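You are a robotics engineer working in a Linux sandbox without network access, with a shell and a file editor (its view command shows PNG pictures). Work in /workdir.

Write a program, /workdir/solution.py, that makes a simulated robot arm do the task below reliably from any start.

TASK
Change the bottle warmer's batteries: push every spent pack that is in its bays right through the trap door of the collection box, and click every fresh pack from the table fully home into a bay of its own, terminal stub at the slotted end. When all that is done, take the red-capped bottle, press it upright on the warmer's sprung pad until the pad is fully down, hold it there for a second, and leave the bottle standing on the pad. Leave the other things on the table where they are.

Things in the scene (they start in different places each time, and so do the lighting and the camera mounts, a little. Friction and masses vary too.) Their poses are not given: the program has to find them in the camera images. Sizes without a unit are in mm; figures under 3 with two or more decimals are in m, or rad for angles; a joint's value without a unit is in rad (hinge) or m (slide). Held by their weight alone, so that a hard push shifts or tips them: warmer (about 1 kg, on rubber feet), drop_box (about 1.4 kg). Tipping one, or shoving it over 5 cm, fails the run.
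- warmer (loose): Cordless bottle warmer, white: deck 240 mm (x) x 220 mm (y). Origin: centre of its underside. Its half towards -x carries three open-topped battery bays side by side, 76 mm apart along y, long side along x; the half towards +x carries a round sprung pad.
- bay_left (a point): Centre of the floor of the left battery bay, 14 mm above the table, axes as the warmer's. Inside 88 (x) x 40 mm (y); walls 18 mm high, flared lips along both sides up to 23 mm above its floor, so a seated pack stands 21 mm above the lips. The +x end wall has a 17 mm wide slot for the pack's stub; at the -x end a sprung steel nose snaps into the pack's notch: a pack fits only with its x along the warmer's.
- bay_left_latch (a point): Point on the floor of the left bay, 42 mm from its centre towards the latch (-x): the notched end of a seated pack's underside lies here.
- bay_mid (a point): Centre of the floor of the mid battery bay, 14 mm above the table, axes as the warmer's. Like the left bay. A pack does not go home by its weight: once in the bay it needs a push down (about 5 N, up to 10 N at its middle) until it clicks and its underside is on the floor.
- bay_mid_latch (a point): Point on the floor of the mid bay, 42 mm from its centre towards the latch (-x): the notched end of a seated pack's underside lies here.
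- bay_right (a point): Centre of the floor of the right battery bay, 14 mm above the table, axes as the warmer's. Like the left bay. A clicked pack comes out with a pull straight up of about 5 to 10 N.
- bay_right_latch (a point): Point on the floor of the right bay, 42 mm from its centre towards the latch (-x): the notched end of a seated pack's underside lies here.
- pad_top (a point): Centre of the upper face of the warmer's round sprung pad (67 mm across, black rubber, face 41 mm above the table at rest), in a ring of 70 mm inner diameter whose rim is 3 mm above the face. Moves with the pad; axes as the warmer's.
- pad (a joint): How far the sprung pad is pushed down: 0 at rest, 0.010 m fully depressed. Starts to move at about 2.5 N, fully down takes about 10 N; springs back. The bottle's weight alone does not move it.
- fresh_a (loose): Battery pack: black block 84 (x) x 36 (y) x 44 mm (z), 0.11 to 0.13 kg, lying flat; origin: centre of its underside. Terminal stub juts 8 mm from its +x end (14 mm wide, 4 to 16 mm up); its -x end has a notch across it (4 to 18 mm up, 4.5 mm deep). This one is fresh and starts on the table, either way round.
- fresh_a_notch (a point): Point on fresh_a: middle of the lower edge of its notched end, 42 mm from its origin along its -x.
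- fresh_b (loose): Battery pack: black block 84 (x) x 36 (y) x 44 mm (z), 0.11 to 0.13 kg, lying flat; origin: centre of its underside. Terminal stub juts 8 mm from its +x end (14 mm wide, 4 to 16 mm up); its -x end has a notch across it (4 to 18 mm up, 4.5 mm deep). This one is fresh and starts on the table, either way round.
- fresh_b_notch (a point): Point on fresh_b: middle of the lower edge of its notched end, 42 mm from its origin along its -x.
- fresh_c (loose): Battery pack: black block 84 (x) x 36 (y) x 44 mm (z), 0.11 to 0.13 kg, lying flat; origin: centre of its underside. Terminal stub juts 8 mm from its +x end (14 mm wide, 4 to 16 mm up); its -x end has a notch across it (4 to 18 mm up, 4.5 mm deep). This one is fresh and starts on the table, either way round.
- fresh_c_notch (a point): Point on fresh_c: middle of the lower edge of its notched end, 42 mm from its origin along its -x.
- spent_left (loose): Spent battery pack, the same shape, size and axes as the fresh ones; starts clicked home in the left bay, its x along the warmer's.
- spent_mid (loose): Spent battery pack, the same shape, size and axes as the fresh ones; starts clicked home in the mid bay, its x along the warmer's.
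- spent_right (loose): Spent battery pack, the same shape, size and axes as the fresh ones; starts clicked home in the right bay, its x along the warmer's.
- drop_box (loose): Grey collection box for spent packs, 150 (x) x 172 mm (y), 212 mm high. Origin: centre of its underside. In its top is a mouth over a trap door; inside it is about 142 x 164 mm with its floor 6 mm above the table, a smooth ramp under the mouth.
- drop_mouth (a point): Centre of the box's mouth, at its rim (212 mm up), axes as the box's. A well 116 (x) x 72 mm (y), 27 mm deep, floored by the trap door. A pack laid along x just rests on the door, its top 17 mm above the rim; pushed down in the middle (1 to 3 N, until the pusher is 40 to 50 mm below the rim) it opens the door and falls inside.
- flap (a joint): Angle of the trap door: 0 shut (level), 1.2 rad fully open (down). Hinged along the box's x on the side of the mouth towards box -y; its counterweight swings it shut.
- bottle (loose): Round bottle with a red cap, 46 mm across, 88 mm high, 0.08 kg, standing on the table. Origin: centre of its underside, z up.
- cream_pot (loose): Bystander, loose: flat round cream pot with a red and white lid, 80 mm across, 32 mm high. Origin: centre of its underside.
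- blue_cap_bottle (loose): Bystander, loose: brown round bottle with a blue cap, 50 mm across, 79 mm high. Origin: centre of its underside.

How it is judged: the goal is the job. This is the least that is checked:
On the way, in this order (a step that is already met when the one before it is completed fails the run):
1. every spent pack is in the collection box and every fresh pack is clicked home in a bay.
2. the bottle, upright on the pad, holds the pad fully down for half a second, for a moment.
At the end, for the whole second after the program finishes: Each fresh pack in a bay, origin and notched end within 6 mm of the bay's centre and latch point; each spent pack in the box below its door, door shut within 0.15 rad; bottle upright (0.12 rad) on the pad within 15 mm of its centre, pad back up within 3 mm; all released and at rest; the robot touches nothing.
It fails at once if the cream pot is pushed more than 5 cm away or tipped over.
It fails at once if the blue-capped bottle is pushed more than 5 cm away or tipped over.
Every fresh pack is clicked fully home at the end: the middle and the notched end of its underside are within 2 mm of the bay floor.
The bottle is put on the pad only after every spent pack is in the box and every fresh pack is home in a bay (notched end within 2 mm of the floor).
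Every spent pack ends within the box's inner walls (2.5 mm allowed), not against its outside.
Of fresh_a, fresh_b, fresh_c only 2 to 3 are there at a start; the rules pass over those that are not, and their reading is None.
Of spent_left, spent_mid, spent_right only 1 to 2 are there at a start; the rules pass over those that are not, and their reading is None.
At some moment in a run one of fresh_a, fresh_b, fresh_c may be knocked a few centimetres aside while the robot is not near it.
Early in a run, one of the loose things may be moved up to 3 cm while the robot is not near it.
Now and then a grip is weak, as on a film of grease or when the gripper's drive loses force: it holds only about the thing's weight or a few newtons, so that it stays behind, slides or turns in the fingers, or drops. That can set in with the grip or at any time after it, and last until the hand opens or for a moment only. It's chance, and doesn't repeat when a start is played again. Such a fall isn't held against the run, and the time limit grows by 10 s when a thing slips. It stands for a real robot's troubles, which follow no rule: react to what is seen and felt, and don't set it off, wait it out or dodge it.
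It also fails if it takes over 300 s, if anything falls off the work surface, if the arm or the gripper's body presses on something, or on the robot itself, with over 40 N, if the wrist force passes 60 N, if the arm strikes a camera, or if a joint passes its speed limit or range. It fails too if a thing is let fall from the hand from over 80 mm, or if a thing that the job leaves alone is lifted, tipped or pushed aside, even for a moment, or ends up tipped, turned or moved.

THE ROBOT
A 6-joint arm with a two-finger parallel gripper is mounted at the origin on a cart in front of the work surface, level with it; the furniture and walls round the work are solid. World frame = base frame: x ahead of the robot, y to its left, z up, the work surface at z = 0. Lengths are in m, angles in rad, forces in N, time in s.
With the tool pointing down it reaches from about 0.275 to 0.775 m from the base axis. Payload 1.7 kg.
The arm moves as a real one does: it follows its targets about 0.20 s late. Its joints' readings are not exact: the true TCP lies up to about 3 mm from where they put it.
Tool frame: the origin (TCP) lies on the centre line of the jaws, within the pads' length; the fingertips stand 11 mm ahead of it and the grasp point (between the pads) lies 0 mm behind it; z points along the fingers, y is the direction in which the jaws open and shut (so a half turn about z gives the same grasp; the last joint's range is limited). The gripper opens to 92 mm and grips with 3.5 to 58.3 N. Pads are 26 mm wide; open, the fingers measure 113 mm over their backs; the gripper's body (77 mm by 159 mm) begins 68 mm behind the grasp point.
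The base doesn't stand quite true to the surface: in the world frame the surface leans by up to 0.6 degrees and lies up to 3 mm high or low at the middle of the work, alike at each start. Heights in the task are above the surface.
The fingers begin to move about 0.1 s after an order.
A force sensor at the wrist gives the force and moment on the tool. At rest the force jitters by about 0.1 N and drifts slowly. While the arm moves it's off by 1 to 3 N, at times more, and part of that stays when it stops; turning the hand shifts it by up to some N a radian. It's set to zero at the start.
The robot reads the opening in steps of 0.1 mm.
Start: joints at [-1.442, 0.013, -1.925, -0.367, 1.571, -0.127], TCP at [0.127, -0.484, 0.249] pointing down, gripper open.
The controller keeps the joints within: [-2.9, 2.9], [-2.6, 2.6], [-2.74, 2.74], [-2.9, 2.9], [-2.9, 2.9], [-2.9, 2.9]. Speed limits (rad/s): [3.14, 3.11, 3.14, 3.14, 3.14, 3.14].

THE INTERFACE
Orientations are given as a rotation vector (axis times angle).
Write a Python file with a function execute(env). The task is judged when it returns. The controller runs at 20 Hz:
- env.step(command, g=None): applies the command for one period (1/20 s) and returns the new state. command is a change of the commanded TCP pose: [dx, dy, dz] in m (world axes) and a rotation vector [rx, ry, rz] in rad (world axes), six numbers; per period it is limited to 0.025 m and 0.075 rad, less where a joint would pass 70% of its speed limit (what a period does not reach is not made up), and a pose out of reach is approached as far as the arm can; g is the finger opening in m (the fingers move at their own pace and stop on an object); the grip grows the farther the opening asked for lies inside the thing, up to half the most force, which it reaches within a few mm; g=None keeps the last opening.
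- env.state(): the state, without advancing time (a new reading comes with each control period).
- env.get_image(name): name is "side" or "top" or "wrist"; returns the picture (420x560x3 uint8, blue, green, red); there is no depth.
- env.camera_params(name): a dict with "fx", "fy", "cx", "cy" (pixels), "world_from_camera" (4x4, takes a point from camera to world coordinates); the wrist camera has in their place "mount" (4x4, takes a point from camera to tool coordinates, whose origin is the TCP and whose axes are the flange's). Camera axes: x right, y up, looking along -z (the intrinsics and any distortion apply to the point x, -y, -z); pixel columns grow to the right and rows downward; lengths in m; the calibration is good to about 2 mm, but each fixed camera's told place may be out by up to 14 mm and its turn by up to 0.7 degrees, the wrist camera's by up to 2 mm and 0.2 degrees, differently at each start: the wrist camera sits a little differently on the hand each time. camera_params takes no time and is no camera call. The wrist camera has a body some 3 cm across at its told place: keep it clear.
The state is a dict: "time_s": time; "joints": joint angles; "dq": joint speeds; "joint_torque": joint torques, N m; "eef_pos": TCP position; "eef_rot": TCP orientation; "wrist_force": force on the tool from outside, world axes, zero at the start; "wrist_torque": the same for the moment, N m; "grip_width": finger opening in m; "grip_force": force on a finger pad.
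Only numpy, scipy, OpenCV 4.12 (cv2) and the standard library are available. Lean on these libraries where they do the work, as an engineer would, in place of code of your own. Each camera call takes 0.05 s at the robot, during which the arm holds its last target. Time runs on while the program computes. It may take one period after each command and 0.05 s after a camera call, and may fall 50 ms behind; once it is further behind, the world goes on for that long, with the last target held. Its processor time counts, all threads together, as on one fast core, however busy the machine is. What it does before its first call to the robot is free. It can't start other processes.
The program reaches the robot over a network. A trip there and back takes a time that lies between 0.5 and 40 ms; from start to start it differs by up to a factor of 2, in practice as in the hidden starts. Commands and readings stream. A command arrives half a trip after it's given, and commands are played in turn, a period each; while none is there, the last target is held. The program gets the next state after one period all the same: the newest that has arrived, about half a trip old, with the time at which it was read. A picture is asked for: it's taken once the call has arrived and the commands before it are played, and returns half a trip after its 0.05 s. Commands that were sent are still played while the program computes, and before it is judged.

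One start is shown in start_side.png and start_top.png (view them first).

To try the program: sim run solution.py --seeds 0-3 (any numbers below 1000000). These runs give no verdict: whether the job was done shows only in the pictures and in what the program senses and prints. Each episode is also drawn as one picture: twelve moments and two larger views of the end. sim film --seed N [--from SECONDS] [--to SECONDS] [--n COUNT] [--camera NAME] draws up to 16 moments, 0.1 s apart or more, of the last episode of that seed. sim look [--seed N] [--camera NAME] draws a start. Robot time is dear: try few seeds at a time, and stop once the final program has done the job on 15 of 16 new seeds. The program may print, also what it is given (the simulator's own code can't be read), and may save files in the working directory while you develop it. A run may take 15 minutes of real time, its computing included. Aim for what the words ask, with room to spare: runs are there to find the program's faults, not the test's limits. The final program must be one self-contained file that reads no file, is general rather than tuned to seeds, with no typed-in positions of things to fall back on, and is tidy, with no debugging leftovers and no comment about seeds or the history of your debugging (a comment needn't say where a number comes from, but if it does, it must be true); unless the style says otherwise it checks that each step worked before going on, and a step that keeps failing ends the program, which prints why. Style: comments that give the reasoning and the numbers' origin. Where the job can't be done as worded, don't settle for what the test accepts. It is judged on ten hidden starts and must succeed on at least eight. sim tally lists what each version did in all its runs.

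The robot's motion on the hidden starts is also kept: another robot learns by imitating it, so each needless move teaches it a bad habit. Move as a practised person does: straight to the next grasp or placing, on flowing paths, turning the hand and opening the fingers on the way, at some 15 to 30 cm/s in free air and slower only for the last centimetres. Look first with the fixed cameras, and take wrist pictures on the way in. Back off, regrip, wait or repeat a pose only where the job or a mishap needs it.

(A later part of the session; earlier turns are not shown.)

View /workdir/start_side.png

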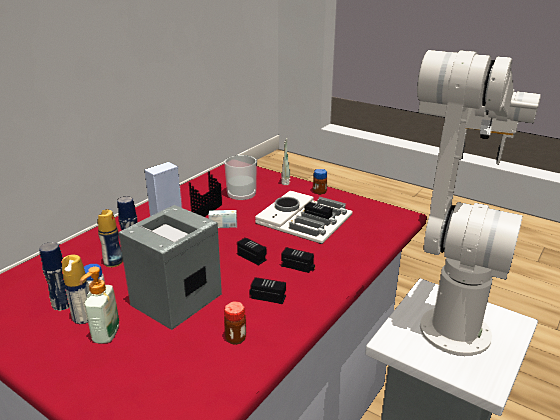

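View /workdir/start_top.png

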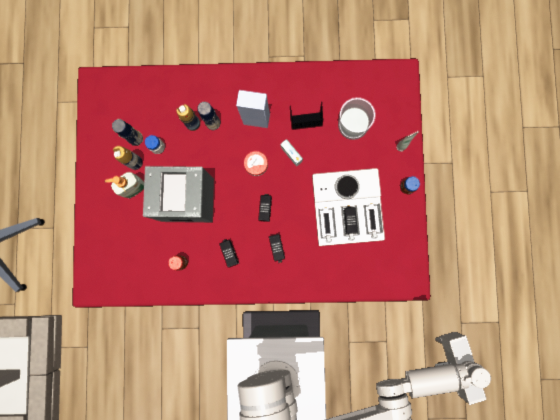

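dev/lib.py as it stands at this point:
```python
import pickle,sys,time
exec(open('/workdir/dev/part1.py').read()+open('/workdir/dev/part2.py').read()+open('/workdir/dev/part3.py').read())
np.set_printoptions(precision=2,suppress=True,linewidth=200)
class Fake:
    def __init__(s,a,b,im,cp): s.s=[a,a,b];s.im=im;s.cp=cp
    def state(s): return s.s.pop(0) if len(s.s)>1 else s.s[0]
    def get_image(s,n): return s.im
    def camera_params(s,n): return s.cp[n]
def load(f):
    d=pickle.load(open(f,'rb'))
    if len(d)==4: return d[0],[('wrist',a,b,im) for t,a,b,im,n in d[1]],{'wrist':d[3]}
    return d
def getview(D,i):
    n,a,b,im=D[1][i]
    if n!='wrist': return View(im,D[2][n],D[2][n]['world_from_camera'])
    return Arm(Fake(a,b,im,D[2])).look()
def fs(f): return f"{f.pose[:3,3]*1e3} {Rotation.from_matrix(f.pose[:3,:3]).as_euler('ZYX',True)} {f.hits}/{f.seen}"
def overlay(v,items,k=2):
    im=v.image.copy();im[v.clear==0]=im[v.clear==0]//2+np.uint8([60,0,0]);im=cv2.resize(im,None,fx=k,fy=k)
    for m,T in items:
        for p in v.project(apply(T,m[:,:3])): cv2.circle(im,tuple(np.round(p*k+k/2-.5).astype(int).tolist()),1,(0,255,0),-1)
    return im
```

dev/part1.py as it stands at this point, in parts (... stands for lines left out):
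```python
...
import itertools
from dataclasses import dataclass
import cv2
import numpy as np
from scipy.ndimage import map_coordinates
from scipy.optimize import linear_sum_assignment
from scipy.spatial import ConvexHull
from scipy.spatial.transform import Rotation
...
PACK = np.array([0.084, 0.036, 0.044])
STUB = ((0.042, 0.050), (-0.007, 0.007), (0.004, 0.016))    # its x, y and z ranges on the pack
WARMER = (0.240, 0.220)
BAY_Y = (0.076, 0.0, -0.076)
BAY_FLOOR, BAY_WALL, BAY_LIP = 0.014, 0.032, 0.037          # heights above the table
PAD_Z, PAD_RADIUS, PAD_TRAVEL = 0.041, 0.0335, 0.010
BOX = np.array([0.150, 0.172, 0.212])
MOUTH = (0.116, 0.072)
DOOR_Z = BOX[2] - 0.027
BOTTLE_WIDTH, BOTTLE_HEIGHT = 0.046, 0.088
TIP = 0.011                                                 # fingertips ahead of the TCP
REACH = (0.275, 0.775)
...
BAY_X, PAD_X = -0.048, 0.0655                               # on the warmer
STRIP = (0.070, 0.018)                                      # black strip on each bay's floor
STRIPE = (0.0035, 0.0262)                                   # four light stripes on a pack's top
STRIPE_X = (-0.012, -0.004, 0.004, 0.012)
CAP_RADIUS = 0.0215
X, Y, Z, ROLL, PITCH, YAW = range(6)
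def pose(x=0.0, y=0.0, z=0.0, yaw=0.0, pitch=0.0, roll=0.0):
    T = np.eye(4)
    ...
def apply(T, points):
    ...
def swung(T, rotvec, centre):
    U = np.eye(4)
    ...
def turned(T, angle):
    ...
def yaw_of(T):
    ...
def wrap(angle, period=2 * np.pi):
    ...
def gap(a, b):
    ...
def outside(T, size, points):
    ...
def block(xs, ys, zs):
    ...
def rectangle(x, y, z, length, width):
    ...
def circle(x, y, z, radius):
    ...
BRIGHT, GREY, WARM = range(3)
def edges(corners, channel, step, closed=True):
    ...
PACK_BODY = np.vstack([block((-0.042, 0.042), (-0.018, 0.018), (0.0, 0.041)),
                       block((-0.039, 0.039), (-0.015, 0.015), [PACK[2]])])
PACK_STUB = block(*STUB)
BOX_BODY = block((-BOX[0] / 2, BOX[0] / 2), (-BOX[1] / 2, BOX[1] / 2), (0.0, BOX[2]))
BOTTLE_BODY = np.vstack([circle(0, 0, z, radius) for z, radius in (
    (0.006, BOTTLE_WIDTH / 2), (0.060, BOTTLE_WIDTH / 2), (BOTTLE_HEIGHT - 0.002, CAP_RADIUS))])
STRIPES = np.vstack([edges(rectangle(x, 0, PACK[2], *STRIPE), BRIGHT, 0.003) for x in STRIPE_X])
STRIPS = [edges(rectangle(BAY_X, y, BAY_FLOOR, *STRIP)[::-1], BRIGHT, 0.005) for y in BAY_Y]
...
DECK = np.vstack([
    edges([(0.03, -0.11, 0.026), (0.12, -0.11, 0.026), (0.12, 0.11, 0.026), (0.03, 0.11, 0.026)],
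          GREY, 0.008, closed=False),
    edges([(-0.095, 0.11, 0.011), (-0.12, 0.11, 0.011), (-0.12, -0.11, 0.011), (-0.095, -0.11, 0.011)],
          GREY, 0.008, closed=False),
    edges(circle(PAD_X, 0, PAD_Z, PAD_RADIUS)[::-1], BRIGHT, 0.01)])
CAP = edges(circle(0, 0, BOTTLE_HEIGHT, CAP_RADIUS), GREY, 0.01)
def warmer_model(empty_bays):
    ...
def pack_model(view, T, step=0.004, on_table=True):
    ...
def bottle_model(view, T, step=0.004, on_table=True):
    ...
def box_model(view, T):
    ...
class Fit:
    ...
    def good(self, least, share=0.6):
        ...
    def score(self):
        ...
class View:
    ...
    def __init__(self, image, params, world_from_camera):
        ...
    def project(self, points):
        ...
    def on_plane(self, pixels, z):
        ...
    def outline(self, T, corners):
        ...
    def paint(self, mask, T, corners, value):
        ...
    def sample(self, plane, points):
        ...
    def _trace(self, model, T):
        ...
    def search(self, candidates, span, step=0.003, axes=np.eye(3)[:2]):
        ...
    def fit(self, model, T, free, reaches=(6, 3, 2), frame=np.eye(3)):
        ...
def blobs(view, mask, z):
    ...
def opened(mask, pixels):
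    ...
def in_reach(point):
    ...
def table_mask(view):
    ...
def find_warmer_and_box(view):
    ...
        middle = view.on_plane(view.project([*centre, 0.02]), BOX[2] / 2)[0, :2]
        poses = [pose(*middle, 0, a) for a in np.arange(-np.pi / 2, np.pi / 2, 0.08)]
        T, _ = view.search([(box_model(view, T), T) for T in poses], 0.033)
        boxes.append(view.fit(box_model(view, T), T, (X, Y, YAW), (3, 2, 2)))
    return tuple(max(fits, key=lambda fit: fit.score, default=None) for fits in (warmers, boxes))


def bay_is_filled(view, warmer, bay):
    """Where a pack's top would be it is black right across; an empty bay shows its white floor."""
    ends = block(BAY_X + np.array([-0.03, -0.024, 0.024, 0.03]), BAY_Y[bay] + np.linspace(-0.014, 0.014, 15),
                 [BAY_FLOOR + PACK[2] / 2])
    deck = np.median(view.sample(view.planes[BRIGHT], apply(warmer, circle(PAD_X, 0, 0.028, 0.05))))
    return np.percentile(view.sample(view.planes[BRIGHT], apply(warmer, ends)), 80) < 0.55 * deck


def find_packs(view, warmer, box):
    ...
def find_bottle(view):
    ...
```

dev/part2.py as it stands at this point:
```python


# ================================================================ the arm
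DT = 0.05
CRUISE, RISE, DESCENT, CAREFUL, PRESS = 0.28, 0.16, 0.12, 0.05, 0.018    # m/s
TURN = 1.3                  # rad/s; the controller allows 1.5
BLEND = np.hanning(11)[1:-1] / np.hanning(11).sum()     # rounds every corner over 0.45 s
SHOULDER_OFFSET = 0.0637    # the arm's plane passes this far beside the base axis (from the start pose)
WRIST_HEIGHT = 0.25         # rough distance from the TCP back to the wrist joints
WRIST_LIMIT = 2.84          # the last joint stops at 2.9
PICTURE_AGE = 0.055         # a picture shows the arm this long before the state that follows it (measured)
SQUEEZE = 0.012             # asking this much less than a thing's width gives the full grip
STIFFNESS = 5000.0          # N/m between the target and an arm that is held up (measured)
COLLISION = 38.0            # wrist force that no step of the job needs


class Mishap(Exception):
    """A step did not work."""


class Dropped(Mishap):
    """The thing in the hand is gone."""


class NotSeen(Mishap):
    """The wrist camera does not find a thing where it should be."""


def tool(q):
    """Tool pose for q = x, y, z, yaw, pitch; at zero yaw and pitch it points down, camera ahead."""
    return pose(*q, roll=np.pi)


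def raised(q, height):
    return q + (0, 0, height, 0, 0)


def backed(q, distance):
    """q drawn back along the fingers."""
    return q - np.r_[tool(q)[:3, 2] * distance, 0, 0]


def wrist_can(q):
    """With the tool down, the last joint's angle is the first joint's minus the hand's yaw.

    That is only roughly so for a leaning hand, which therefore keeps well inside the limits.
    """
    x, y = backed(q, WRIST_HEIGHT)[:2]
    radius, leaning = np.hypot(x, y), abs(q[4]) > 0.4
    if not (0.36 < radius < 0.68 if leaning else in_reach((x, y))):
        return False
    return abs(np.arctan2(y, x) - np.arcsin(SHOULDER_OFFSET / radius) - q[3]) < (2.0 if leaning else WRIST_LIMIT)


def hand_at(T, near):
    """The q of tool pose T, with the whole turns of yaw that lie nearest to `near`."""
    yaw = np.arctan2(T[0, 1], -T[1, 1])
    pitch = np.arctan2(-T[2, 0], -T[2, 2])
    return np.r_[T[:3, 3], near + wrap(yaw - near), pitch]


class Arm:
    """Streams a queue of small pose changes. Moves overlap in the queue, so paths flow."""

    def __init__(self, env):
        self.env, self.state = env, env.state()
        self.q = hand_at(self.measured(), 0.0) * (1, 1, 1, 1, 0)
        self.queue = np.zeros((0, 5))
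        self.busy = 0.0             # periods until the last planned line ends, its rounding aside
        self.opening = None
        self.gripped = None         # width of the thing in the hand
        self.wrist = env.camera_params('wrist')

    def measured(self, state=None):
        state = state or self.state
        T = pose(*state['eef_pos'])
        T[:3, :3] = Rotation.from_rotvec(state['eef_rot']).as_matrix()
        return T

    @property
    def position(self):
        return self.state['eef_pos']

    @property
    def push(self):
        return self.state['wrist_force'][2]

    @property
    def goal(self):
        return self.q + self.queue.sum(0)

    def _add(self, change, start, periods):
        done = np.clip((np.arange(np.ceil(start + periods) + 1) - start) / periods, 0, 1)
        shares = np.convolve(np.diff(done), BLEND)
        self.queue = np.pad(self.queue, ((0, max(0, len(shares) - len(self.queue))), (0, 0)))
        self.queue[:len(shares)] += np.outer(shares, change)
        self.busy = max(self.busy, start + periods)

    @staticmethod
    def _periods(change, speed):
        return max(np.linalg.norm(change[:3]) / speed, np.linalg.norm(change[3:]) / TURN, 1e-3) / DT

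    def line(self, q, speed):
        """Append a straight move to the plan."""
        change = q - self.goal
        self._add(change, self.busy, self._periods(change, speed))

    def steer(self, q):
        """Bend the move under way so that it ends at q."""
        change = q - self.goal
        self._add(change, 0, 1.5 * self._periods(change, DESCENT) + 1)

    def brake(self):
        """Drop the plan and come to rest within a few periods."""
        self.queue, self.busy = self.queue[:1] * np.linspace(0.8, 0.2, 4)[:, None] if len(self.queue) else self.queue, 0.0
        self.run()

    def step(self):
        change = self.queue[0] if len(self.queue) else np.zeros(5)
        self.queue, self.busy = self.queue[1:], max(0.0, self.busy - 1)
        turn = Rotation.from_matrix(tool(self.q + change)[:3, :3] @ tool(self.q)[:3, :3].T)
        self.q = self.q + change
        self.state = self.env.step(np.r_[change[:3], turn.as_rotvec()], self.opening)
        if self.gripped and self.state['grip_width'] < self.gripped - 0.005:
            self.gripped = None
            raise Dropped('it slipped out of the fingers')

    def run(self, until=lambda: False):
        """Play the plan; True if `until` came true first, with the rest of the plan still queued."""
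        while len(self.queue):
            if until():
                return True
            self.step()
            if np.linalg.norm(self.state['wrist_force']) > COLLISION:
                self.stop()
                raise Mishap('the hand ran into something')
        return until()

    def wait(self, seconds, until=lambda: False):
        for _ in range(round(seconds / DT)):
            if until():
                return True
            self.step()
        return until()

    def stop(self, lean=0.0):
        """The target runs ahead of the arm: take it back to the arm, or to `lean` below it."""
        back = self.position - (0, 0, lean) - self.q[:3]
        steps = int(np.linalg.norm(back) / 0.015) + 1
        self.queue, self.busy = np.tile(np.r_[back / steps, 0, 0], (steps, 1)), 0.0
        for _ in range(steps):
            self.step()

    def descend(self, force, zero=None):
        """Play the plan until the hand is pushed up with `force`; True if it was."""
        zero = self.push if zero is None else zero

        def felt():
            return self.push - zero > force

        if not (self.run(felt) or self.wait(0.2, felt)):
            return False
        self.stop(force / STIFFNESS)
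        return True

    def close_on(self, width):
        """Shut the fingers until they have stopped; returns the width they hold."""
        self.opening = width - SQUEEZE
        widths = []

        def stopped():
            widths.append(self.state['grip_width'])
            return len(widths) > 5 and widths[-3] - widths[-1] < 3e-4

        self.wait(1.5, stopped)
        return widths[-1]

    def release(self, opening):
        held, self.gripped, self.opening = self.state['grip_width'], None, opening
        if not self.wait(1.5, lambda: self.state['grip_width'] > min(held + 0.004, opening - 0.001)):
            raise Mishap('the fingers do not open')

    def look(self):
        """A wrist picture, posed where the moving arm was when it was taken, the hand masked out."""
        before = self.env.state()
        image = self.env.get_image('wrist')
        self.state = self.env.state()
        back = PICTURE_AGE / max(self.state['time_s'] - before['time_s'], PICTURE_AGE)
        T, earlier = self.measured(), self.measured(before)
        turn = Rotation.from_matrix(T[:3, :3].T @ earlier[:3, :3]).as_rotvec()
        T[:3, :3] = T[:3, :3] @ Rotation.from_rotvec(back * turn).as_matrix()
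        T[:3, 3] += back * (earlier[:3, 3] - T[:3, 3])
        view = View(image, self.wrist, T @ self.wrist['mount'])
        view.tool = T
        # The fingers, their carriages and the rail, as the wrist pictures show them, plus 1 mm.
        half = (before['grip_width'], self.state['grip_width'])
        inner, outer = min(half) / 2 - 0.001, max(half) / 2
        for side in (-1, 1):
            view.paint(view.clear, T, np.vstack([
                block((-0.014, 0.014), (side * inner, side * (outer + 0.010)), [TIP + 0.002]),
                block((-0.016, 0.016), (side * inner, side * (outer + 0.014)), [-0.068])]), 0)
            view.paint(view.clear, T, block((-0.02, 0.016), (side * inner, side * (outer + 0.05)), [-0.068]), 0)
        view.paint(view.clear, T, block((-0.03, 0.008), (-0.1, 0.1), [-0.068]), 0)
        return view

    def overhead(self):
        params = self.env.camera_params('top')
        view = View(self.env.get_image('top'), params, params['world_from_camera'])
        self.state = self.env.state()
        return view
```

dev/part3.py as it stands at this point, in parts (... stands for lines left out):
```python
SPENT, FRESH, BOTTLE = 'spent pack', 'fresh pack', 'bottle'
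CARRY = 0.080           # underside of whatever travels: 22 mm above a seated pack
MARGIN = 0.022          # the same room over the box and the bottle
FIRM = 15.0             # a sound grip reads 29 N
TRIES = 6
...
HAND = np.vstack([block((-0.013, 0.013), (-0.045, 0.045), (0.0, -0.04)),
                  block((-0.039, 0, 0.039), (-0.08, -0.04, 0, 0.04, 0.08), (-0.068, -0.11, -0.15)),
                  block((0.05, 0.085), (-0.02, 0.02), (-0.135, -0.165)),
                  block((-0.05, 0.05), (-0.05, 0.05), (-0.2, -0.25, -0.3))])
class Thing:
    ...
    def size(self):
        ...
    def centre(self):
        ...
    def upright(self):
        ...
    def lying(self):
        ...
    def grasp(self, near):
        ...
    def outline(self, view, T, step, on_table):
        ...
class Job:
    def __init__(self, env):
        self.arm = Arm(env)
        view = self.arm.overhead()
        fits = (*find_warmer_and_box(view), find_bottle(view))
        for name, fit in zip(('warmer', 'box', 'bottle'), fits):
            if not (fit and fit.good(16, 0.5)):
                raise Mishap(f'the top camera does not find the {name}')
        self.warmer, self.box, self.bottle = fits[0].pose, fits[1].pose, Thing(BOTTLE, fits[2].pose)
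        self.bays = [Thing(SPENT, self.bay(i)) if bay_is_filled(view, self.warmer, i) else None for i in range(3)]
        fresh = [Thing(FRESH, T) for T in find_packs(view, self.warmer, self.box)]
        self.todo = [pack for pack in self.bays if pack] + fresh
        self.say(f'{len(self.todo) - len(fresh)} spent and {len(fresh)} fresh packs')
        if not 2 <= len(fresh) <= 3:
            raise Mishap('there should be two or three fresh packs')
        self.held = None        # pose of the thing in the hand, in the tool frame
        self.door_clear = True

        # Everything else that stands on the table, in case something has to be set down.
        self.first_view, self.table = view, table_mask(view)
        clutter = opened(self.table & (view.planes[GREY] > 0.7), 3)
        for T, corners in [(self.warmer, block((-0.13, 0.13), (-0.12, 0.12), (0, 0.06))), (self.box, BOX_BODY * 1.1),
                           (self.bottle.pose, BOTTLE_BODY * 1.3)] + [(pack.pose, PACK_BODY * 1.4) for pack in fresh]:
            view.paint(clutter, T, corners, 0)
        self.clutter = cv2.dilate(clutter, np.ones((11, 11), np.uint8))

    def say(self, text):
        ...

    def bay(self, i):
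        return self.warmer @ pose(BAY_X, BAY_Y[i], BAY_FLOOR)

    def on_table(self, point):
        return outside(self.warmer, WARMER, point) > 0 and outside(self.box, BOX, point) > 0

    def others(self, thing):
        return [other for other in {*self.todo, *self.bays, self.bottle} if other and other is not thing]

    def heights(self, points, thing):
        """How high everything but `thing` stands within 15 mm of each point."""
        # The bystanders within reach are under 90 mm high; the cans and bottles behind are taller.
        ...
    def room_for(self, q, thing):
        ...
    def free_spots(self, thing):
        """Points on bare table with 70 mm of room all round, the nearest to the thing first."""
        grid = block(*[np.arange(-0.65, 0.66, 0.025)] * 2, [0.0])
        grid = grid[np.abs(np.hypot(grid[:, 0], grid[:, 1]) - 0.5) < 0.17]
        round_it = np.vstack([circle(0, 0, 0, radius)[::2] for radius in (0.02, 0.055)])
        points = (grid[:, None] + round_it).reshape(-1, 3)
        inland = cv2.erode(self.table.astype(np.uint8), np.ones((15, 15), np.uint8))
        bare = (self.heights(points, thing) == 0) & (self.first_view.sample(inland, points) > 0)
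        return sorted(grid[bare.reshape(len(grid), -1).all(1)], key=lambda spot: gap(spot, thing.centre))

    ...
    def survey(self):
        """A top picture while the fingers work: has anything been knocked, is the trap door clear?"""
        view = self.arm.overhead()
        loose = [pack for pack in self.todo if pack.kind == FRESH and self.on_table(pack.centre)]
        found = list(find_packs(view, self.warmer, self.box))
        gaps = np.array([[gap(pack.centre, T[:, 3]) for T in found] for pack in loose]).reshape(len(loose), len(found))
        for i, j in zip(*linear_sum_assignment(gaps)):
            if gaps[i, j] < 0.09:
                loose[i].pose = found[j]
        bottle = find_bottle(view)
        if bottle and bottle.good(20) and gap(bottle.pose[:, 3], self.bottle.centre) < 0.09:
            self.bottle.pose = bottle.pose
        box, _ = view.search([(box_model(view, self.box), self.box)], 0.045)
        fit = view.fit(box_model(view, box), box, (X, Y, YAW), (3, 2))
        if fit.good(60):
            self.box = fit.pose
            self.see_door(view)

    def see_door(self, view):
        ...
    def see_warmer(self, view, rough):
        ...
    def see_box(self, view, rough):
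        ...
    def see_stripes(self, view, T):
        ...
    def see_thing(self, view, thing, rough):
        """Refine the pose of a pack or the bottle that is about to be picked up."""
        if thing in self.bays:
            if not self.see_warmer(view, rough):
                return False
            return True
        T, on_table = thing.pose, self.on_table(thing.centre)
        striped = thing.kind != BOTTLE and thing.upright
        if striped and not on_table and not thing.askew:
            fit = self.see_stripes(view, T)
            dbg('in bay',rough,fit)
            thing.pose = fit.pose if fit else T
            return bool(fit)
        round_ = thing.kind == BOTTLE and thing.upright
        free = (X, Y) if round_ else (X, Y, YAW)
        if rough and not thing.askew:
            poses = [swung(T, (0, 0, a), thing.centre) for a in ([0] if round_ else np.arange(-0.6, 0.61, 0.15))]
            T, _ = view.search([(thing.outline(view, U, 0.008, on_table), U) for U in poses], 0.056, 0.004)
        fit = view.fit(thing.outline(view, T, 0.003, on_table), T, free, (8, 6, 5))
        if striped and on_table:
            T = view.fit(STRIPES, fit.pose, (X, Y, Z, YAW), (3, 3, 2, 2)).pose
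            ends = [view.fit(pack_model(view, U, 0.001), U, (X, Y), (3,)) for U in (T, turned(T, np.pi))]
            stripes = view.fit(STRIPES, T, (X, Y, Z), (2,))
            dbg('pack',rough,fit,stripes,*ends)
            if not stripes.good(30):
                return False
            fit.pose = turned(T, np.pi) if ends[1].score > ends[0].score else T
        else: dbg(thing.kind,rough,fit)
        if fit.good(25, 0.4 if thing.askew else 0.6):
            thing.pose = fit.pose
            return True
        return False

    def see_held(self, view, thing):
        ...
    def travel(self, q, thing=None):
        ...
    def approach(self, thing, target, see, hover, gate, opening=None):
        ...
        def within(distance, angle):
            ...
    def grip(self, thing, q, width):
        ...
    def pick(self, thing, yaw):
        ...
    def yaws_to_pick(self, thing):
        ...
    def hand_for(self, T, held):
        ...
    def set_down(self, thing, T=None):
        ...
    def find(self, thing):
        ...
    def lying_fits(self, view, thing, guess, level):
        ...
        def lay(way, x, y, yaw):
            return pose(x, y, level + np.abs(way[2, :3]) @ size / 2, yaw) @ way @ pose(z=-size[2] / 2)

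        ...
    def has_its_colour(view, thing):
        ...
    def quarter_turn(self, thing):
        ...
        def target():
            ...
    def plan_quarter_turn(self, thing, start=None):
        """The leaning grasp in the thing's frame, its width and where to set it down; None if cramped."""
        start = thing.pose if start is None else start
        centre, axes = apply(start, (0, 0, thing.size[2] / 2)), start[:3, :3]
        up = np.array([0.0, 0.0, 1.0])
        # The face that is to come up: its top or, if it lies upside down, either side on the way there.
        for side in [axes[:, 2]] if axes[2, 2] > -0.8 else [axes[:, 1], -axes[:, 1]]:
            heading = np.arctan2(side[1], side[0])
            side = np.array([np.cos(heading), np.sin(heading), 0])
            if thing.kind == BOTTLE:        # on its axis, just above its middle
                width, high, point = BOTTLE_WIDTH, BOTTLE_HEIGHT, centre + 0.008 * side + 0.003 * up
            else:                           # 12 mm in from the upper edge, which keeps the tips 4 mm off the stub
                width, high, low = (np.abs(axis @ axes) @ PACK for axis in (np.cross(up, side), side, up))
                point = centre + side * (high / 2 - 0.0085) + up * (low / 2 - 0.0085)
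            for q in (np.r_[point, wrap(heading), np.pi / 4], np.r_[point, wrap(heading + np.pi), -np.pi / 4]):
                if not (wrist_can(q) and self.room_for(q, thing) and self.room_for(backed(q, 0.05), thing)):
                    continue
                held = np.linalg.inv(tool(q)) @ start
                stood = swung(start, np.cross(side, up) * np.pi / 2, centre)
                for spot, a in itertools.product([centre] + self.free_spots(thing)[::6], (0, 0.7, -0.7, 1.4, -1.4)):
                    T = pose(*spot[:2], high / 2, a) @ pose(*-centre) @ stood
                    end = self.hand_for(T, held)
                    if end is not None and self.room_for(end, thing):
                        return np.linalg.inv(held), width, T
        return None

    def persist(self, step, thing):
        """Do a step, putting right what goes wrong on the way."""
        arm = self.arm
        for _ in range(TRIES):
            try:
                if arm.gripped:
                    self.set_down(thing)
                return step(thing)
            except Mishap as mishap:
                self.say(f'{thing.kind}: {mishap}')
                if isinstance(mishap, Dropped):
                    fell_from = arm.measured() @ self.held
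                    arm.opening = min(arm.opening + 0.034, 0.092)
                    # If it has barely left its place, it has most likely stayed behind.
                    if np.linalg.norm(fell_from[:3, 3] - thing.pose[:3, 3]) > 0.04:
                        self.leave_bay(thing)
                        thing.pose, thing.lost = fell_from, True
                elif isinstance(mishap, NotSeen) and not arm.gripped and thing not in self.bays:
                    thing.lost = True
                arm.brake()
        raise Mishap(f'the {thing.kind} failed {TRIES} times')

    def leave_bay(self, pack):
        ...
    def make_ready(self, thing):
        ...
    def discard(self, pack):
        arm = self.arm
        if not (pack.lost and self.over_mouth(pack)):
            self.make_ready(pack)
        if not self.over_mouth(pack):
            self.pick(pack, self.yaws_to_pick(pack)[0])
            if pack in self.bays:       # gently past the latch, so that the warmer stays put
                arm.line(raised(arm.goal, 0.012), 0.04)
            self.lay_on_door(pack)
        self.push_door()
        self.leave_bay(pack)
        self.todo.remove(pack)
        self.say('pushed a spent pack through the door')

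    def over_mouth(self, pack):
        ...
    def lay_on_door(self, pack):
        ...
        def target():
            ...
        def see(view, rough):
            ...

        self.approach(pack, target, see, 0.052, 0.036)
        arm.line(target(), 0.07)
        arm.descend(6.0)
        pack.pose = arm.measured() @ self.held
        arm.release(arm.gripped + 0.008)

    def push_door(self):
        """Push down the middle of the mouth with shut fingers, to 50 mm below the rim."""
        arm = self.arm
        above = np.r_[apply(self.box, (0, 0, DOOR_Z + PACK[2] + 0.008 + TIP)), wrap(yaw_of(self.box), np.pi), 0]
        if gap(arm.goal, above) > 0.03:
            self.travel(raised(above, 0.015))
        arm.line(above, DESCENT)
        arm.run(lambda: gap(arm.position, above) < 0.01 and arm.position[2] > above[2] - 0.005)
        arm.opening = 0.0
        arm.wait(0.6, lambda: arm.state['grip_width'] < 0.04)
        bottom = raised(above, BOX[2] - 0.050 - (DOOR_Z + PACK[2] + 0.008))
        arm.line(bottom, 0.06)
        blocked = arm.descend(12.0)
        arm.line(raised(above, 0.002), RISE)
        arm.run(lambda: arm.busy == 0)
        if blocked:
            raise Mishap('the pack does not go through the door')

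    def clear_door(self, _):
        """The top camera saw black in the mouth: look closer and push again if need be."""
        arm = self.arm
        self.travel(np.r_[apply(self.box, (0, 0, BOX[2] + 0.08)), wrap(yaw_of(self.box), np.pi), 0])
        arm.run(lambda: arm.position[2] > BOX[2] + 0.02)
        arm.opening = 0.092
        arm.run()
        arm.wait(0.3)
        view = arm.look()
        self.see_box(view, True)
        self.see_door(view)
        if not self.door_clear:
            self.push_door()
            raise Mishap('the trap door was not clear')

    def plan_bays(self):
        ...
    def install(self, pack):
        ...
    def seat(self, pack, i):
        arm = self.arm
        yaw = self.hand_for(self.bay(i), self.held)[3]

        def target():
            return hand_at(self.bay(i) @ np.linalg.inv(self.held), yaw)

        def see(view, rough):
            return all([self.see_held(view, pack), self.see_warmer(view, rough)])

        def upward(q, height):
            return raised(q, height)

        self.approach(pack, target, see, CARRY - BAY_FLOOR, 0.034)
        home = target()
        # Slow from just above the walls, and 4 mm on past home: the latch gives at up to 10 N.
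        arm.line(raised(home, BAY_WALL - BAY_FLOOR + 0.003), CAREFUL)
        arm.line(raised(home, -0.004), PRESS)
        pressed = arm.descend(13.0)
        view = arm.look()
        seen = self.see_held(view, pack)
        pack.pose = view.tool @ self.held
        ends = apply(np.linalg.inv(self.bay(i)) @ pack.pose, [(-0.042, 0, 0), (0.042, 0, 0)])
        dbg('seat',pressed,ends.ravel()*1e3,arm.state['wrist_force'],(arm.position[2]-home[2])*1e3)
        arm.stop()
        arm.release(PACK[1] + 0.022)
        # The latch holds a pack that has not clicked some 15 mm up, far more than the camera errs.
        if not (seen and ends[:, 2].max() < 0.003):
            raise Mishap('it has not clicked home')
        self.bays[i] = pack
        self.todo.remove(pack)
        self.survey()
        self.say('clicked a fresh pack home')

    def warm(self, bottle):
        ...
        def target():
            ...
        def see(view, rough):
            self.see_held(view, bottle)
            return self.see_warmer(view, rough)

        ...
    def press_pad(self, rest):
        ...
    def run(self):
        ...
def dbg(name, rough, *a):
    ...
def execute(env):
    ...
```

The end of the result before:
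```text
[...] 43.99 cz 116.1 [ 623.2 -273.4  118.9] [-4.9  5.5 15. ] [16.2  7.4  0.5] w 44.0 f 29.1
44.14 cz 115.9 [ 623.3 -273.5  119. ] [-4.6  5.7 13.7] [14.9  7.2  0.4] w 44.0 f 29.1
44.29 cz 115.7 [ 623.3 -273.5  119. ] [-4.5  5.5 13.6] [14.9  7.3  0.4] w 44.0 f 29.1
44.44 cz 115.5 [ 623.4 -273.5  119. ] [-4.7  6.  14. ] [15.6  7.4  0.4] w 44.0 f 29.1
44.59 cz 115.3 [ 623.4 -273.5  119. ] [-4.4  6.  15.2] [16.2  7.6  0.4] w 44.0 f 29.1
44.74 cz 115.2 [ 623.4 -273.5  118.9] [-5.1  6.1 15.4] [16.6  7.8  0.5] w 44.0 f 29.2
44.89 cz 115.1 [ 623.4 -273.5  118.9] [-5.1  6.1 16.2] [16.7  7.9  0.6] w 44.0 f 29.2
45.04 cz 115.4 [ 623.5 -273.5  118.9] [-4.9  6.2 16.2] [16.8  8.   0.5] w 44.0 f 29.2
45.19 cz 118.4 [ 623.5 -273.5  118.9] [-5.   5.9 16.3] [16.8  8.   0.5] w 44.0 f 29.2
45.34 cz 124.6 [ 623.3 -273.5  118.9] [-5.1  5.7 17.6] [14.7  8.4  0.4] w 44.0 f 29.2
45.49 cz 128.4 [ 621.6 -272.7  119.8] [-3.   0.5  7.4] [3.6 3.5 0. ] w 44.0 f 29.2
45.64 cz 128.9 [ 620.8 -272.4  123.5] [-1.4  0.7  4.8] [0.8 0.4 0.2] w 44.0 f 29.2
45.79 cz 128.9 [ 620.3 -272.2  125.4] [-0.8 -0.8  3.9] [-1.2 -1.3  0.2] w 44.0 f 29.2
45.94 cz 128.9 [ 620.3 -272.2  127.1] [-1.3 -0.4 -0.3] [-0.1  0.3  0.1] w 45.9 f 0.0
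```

```bash
cd /workdir; sim film --seed 0 --from 10.3 --to 12.5 --n 12 --camera wrist
```

```text
picture: /workdir/pics/part_1_0.png
```

View /workdir/pics/part_1_0.png

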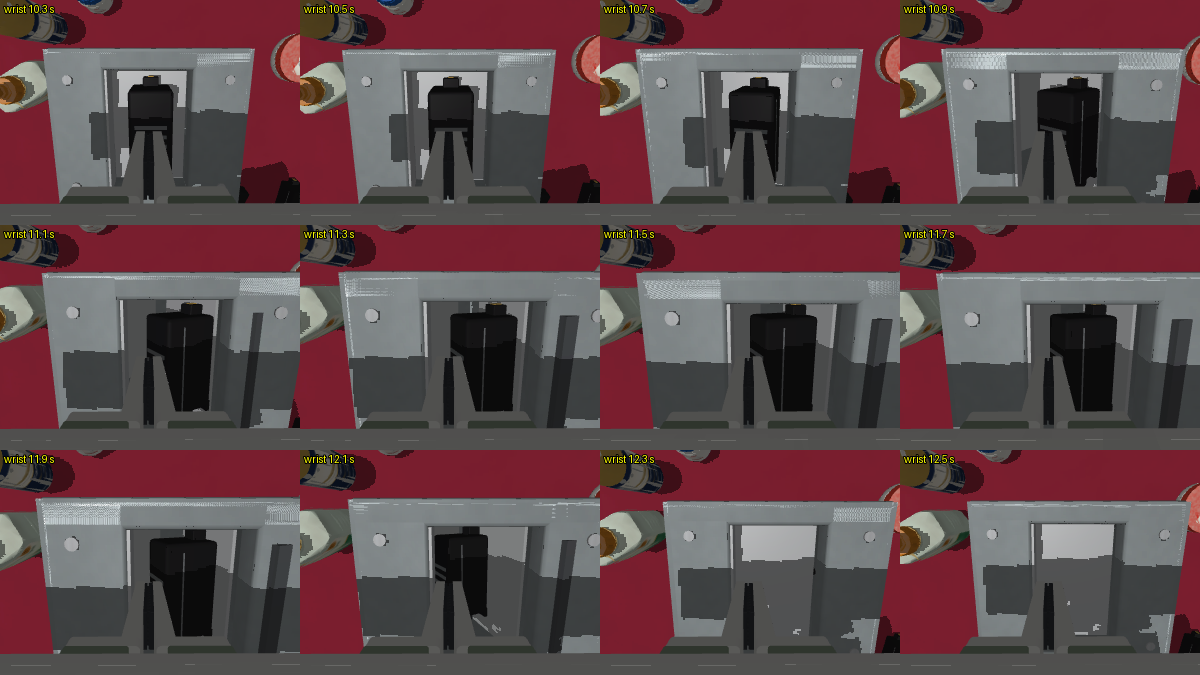

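```bash
cd /workdir/dev; cat > tops.py <<'E'
from lib import *
D=load(sys.argv[1])
for i,p in enumerate(D[1]):
    if p[0]=='top':
        v=getview(D,i)
        if i==0: w,b=find_warmer_and_box(v)
        T,_=v.search([(box_model(v,b.pose),b.pose)],.06);print(i,round(p[2]['time_s'],1),fs(v.fit(box_model(v,T),T,(X,Y,YAW),(3,2,2))),fs(v.fit(DECK,w.pose,(X,Y,YAW),(5,4))))
E
python3 tops.py ../data/r_19980566.pkl;python3 tops.py ../data/r_19431108.pkl; cd ..; sim film --seed 0 --from 10.5 --to 12.1 --n 9 --camera side
```

```text
0 0.1 [652.1  297.58   0.  ] [3.07 0.   0.  ] 132/138 [ 566.9  -258.34   -0.  ] [-11.49   0.     0.  ] 116/116
4 3.9 [652.07 297.53   0.  ] [3.08 0.   0.  ] 132/138 [ 567.47 -258.47   -0.  ] [-11.17   0.     0.  ] 103/116
13 24.7 [650.81 273.99   0.  ] [3.04 0.   0.  ] 138/138 [ 564.68 -257.22   -0.  ] [-12.52   0.     0.  ] 106/116
20 34.2 [650.84 274.01   0.  ] [3.05 0.   0.  ] 138/138 [ 562.85 -256.31   -0.  ] [-12.79   0.     0.  ] 107/116
27 47.1 [650.81 273.96   0.  ] [3.06 0.   0.  ] 138/138 [ 561.03 -254.8    -0.  ] [-12.33   0.     0.  ] 50/116
0 0.1 [652.1  297.58   0.  ] [3.07 0.   0.  ] 132/138 [ 566.9  -258.34   -0.  ] [-11.49   0.     0.  ] 116/116
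4 3.8 [652.08 297.56   0.  ] [3.08 0.   0.  ] 132/138 [ 567.54 -258.43   -0.  ] [-11.19   0.     0.  ] 103/116
13 21.5 [652.03 297.5    0.  ] [3.01 0.   0.  ] 132/138 [ 567.61 -258.5     0.  ] [-11.51   0.     0.  ] 106/116
20 31.8 [652.02 297.48   0.  ] [3.01 0.   0.  ] 132/138 [ 566.28 -257.78   -0.  ] [-12.   0.   0.] 107/116
26 36.9 [652.07 297.53   0.  ] [3.04 0.   0.  ] 132/138 [ 565.66 -258.12   -0.  ] [-11.35   0.     0.  ] 116/116
picture: /workdir/pics/part_2_0.png
```

```bash
cd /workdir/dev; cat > c5.py <<'E'
from lib import *
for i in range(18):
    d=pickle.load(open(f'../data/f{i}.pkl','rb'))
    v=View(d['top'],d['top_p'],d['top_p']['world_from_camera']);w,b=find_warmer_and_box(v)
    s=View(d['side'],d['side_p'],d['side_p']['world_from_camera'])
    wall=s.sample(s.planes[0],apply(b.pose,block([-.075],np.linspace(-.055,.055,12),np.linspace(.05,.17,13))))
    print(i,np.percentile(wall,[8,70]),np.percentile(wall,8)/np.percentile(wall,70), np.mean(wall<.6*np.percentile(wall,70)))
E
python3 c5.py
```

```text
0 [14.29 75.87] 0.18830815 0.15384615384615385
1 [13.57 73.45] 0.18478397 0.22435897435897437
2 [10.17 85.62] 0.11872649 0.22435897435897437
3 [14.51 69.65] 0.2082531 0.21794871794871795
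4 [16.54 70.65] 0.23407136 0.22435897435897437
5 [ 9.58 52.08] 0.18402503 0.22435897435897437
6 [ 9.91 70.41] 0.14075372 0.22435897435897437
7 [10.07 57.22] 0.17594112 0.22435897435897437
8 [21.87 68.96] 0.31717116 0.23076923076923078
9 [20.58 66.51] 0.30942446 0.1346153846153846
10 [32.23 87.69] 0.3675534 0.22435897435897437
11 [27.16 82.01] 0.33116814 0.2564102564102564
12 [ 8.43 57.11] 0.14755337 0.21153846153846154
13 [15.07 88.08] 0.17104687 0.21794871794871795
14 [15.43 87.52] 0.17632407 0.22435897435897437
15 [ 9.7  56.57] 0.1715575 0.21794871794871795
16 [10.29 57.39] 0.17929256 0.22435897435897437
17 [ 7.27 75.3 ] 0.09656839 0.22435897435897437
```

```bash
cd /workdir/dev; cat > ed.py <<'E'
class Ed:
    def __init__(s,f): s.f='/workdir/dev/'+f; s.s=open(s.f).read()
    def __call__(s,a,b):
        assert s.s.count(a)==1,(s.s.count(a),a)
        s.s=s.s.replace(a,b); open(s.f,'w').write(s.s)
    def between(s,a,b,new):
        i=s.s.index(a); j=s.s.index(b,i); s.s=s.s[:i]+new+s.s[j:]; open(s.f,'w').write(s.s)
E
python3 - <<'E'
from ed import Ed
r=Ed('part1.py')
r("def bay_is_filled(","""def box_right_way_round(view, box):
    \"\"\"From above the box looks the same both ways round, but its -x wall bears a black label.\"\"\"
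    if apply(np.linalg.inv(box), view.eye)[0] > 0:
        box = turned(box, np.pi)
    wall = block([-BOX[0] / 2], np.linspace(-0.055, 0.055, 12), np.linspace(0.05, 0.17, 13))
    label, paint = np.percentile(view.sample(view.planes[BRIGHT], apply(box, wall)), (8, 70))
    return box if label < 0.65 * paint else turned(box, np.pi)


def bay_is_filled(""")
r=Ed('part2.py')
r("""    def overhead(self):
        params = self.env.camera_params('top')
        view = View(self.env.get_image('top'),""","""    def fixed_view(self, name='top'):
        params = self.env.camera_params(name)
        view = View(self.env.get_image(name),""")
r=Ed('part3.py')
r.s=r.s.replace('.overhead()','.fixed_view()')
r("""        self.warmer, self.box, self.bottle = fits[0].pose, fits[1].pose, Thing(BOTTLE, fits[2].pose)
""","""        self.warmer, self.bottle = fits[0].pose, Thing(BOTTLE, fits[2].pose)
        self.box = box_right_way_round(self.arm.fixed_view('side'), fits[1].pose)
""")
r.between("    def push_door(self):","    def clear_door",'''    def push_door(self, height=PACK[2]):
        """Push the pack on the door, `height` high, through it with shut fingers.

        The fingertips do not slide on the pack, so a straight push would drag the box 24 mm
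        sideways. They follow the arc on which the pack's top swings about the hinge instead.
        """
        arm = self.arm
        edge = 0.007        # the tips' edge nearest the hinge does the pushing

        def over(y, z):
            return np.r_[apply(self.box, (0, y, DOOR_Z + z + TIP)), wrap(yaw_of(self.box), np.pi), 0]

        above = over(0, height + 0.008)
        if gap(arm.goal, above) > 0.03:
            self.travel(raised(above, 0.015))
        arm.line(above, DESCENT)
        arm.run(lambda: gap(arm.position, above) < 0.01 and arm.position[2] > above[2] - 0.005)
        arm.opening = 0.0
        arm.wait(0.6, lambda: arm.state['grip_width'] < 0.04)
        lever = MOUTH[1] / 2 - edge
        radius = np.hypot(lever, height)
        for angle in np.linspace(np.arctan2(height, lever), 0.2, 5):
            arm.line(over(radius * np.cos(angle) - lever, radius * np.sin(angle)), 0.06)
        y = radius * np.cos(0.2) - lever
        arm.line(over(y, BOX[2] - 0.043 - DOOR_Z), 0.06)
        arm.descend(8.0)
        depth = self.box[2, 3] + BOX[2] + TIP - arm.position[2]
        dbg('door depth',0,depth*1e3)
        arm.line(over(y, height), RISE)
        arm.run(lambda: arm.busy == 0)
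        if depth < 0.03:
            raise Mishap('the pack does not go through the door')

''')
r("        self.push_door()\n        self.leave_bay","        self.push_door(pack.lying()[1][2])\n        self.leave_bay")
r("""        def upward(q, height):
            return raised(q, height)

""","")
r("4 mm on past home","3 mm on past home")
r("raised(home, -0.004), PRESS","raised(home, -0.003), PRESS")
r("""            if not self.see_warmer(view, rough):
                return False
            return True
""","""            return self.see_warmer(view, rough)
""")
r("""                    if np.linalg.norm(fell_from[:3, 3] - thing.pose[:3, 3]) > 0.04:
                        self.leave_bay(thing)
""","""                    self.leave_bay(thing)
                    if gap(fell_from[:, 3], thing.pose[:, 3]) > 0.015:
""")
r("if pack in self.bays:       # gently","if not self.on_table(pack.centre):      # gently")
r("    def others(self, thing):",'''    def level(self, point):
        """The table's height at a point; it leans, as the heights of the warmer and the box show."""
        a, b = self.warmer[:3, 3], self.box[:3, 3]
        share = (point[:2] - a[:2]) @ (b - a)[:2] / gap(a, b) ** 2
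        return a[2] + np.clip(share, 0, 1) * (b[2] - a[2])

    def others(self, thing):''')
r("""        round_ = thing.kind == BOTTLE and thing.upright
""","""        if on_table:
            T = pose(z=self.level(thing.centre) - thing.lying()[0][2, 3]) @ T
        round_ = thing.kind == BOTTLE and thing.upright
""")
r("""        grid = grid[np.abs(np.hypot(grid[:, 0], grid[:, 1]) - 0.5) < 0.17]
""","""        grid = grid[np.abs(np.hypot(grid[:, 0], grid[:, 1]) - 0.5) < 0.17]
        grid[:, 2] = [self.level(spot) for spot in grid]
""")
r("T = pose(*spot[:2], high / 2, a)","T = pose(*spot[:2], self.level(spot) + high / 2, a)")
r("level + np.abs(way[2, :3]) @ size / 2, yaw)","self.level(guess) + level + np.abs(way[2, :3]) @ size / 2, yaw)")
E
cat > mk.sh <<'E'
cd /workdir/dev; cat part1.py part2.py part3.py rec.py $1 > ../try.py
E
sh mk.sh; cd ..; time sim run try.py --seeds 1-4 > log1.txt; grep -v -E '^ +(held|pack|warmer|box|bottle|door 0|change)' log1.txt
```

```text
seed 1: ran (43.23 s, 0.23 s of it while the program computed)
  peaks (forces smoothed over 0.04 s; joint_speed as a share of its limit): {'wrist_N': 22.44, 'joint_speed': 0.35}
  printed:
      0.2 s  1 spent and 2 fresh packs
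          width 0 0.035805000000000003 29.144226908683777
          door depth 0 36.35173665015701
     12.5 s  pushed a spent pack through the door
          width 0 0.035805000000000003 29.144400358200073
          seat 1 [-42.7  -0.9   0.4  41.1  -0.9  -5.9] [-10.    4.3  15.2] -1.0573876123914014
     20.8 s  clicked a fresh pack home
          width 0 0.035805000000000003 29.146859049797058
          seat 0 [-41.9  -0.3  -1.7  42.1  -0.4  -1.8] [-0.7  3.   6. ] -1.965308597329969
     28.8 s  clicked a fresh pack home
          width 0 0.0441 29.12945419549942
          pad 0 16.133736953618797 -7.75673885900266
          cap 0 [6.4 7.1 7.6]
     41.7 s  the bottle stands on the pad
    /workdir/data/r_20261954.pkl
seed 2: ran (68.98 s, 0.28 s of it while the program computed)
  peaks (forces smoothed over 0.04 s; joint_speed as a share of its limit): {'wrist_N': 23.38, 'joint_speed': 0.36}
  printed:
      0.2 s  2 spent and 3 fresh packs
          width 0 0.035910000000000004 29.11542981863022
          door depth 0 36.09851855577051
     13.6 s  pushed a spent pack through the door
          width 0 0.035805000000000003 29.114775359630585
          seat 1 [-41.7  -0.3  -1.2  42.3  -0.6  -1.4] [-3.3  1.7 13.3] -1.1187333866210376
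     22.3 s  clicked a fresh pack home
          width 0 0.035805000000000003 29.12795215845108
          door depth 0 35.97797128450975
     34.0 s  pushed a spent pack through the door
          width 0 0.035805000000000003 29.139964878559113
          seat 1 [-41.   -0.5  -0.1  43.   -0.6   0.3] [-4.   2.1 16.1] 0.022095416054183914
     44.2 s  clicked a fresh pack home
          width 0 0.035805000000000003 29.140288531780243
          seat 1 [-41.   -1.1   1.4  43.   -1.1   1.6] [-5.9  7.3 23.2] 1.527627029923817
     54.0 s  clicked a fresh pack home
          width 0 0.0441 29.153216779232025
          pad 0 16.94987090369503 -7.186864461744172
          cap 0 [6.4 6.8 7.4]
     67.5 s  the bottle stands on the pad
    /workdir/data/r_20311440.pkl
seed 3: ran (65.59 s, 0.34 s of it while the program computed)
  peaks (forces smoothed over 0.04 s; joint_speed as a share of its limit): {'wrist_N': 22.67, 'joint_speed': 0.34}
  printed:
      0.2 s  2 spent and 3 fresh packs
          width 0 0.035805000000000003 29.129392504692078
          door depth 0 36.88899846489463
     12.5 s  pushed a spent pack through the door
          width 0 0.035805000000000003 29.141929149627686
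          seat 1 [-40.4  -1.3   2.4  43.5  -1.   -0.1] [-5.2  2.7 12.7] -0.370722696321886
     22.2 s  clicked a fresh pack home
          width 0 0.035805000000000003 29.1450834274292
          door depth 0 37.12976161598986
     34.0 s  pushed a spent pack through the door
          width 0 0.035805000000000003 29.14204716682434
          seat 0 [-41.6  -0.7  -1.1  42.4  -0.9  -1.2] [-3.2  1.5 10.3] -1.3795498889716817
     43.0 s  clicked a fresh pack home
          width 0 0.035805000000000003 29.128230214118958
          seat 1 [-41.9  -1.1   0.9  42.1  -1.1  -0.4] [-6.8  4.  20.4] 0.3352471323937456
     50.9 s  clicked a fresh pack home
          width 0 0.043995 29.155778288841248
          pad 0 17.09897678394509 -7.427670650748966
          cap 0 [6.5 7.1 7.6]
     64.0 s  the bottle stands on the pad
    /workdir/data/r_20295472.pkl
seed 4: ran (94.88 s, 1.36 s of it while the program computed)
  peaks (forces smoothed over 0.04 s; joint_speed as a share of its limit): {'wrist_N': 19.4, 'joint_speed': 0.37}
  printed:
      0.3 s  1 spent and 3 fresh packs
          width 0 0.035910000000000004 29.134023785591125
          door depth 0 34.87993276498283
     12.6 s  pushed a spent pack through the door
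          width 0 0.035910000000000004 29.14226084947586
          seat 0 [-40.8  -0.4  -1.1  43.1  -0.3  -0.4] [-2.7  1.  11.6] -0.8175407490547959
     21.5 s  clicked a fresh pack home
          width 0 0.035910000000000004 29.140673875808716
          seat 1 [-41.   -0.8   0.5  43.   -0.8   0.1] [-2.5  3.7 16.1] 0.5838477971169542
     31.5 s  clicked a fresh pack home
          width 0 0.035805000000000003 29.13262814283371
     40.4 s  fresh pack: the wrist camera does not find what it is heading for
          find 0 [552.  -50.6  -1.4] [-9.9  0.   0. ] 203/207 [552.  -50.6  -1.4] [170.1   0.    0. ] 185/205 [552.8 -50.7  42.6] [ -9.8   0.  180. ] 109/127
          width 0 0.035910000000000004 29.137067198753357
     50.9 s  fresh pack: the wrist camera does not find what it is heading for
          find 0 [551.4 -50.4  -1.4] [-10.2   0.    0. ] 203/207 [551.4 -50.4  -1.4] [169.8   0.    0. ] 188/205 [552.2 -50.5  42.6] [-10.3   0.  180. ] 112/127
          width 0 0.035910000000000004 29.137088656425476
     61.4 s  fresh pack: the wrist camera does not find what it is heading for
          find 0 [551.9 -50.5  -1.2] [-10.1   0.    0. ] 204/207 [551.8 -50.5  -1.2] [169.9   0.    0. ] 191/205 [552.5 -50.6  42.8] [-10.2   0.  180. ] 112/127
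          width 0 0.035805000000000003 29.138202667236328
     72.0 s  fresh pack: the wrist camera does not find what it is heading for
          find 0 [552.2 -50.2  -1.4] [-10.2   0.    0. ] 204/207 [552.2 -50.2  -1.4] [169.8   0.    0. ] 187/205 [553.  -50.4  42.6] [-10.1   0.  180. ] 110/127
          width 0 0.035805000000000003 29.13450926542282
     82.7 s  fresh pack: the wrist camera does not find what it is heading for
          find 0 [552.  -50.5  -1.5] [-10.3   0.    0. ] 204/207 [552.  -50.5  -1.5] [169.8   0.    0. ] 188/205 [552.7 -50.6  42.5] [-10.3   0.  180. ] 112/127
          width 0 0.035805000000000003 29.136724770069122
     93.3 s  fresh pack: the wrist camera does not find what it is heading for
    Stopped: the fresh pack failed 6 times
    /workdir/data/r_20339330.pkl
seed 1 drawn, picture: /workdir/pics/film_25_1.png
seed 2 drawn, picture: /workdir/pics/film_25_2.png
seed 3 drawn, picture: /workdir/pics/film_25_3.png
seed 4 drawn, picture: /workdir/pics/film_25_4.png
4 run

real	3m7.745s
user	0m0.033s
sys	0m0.032s
```

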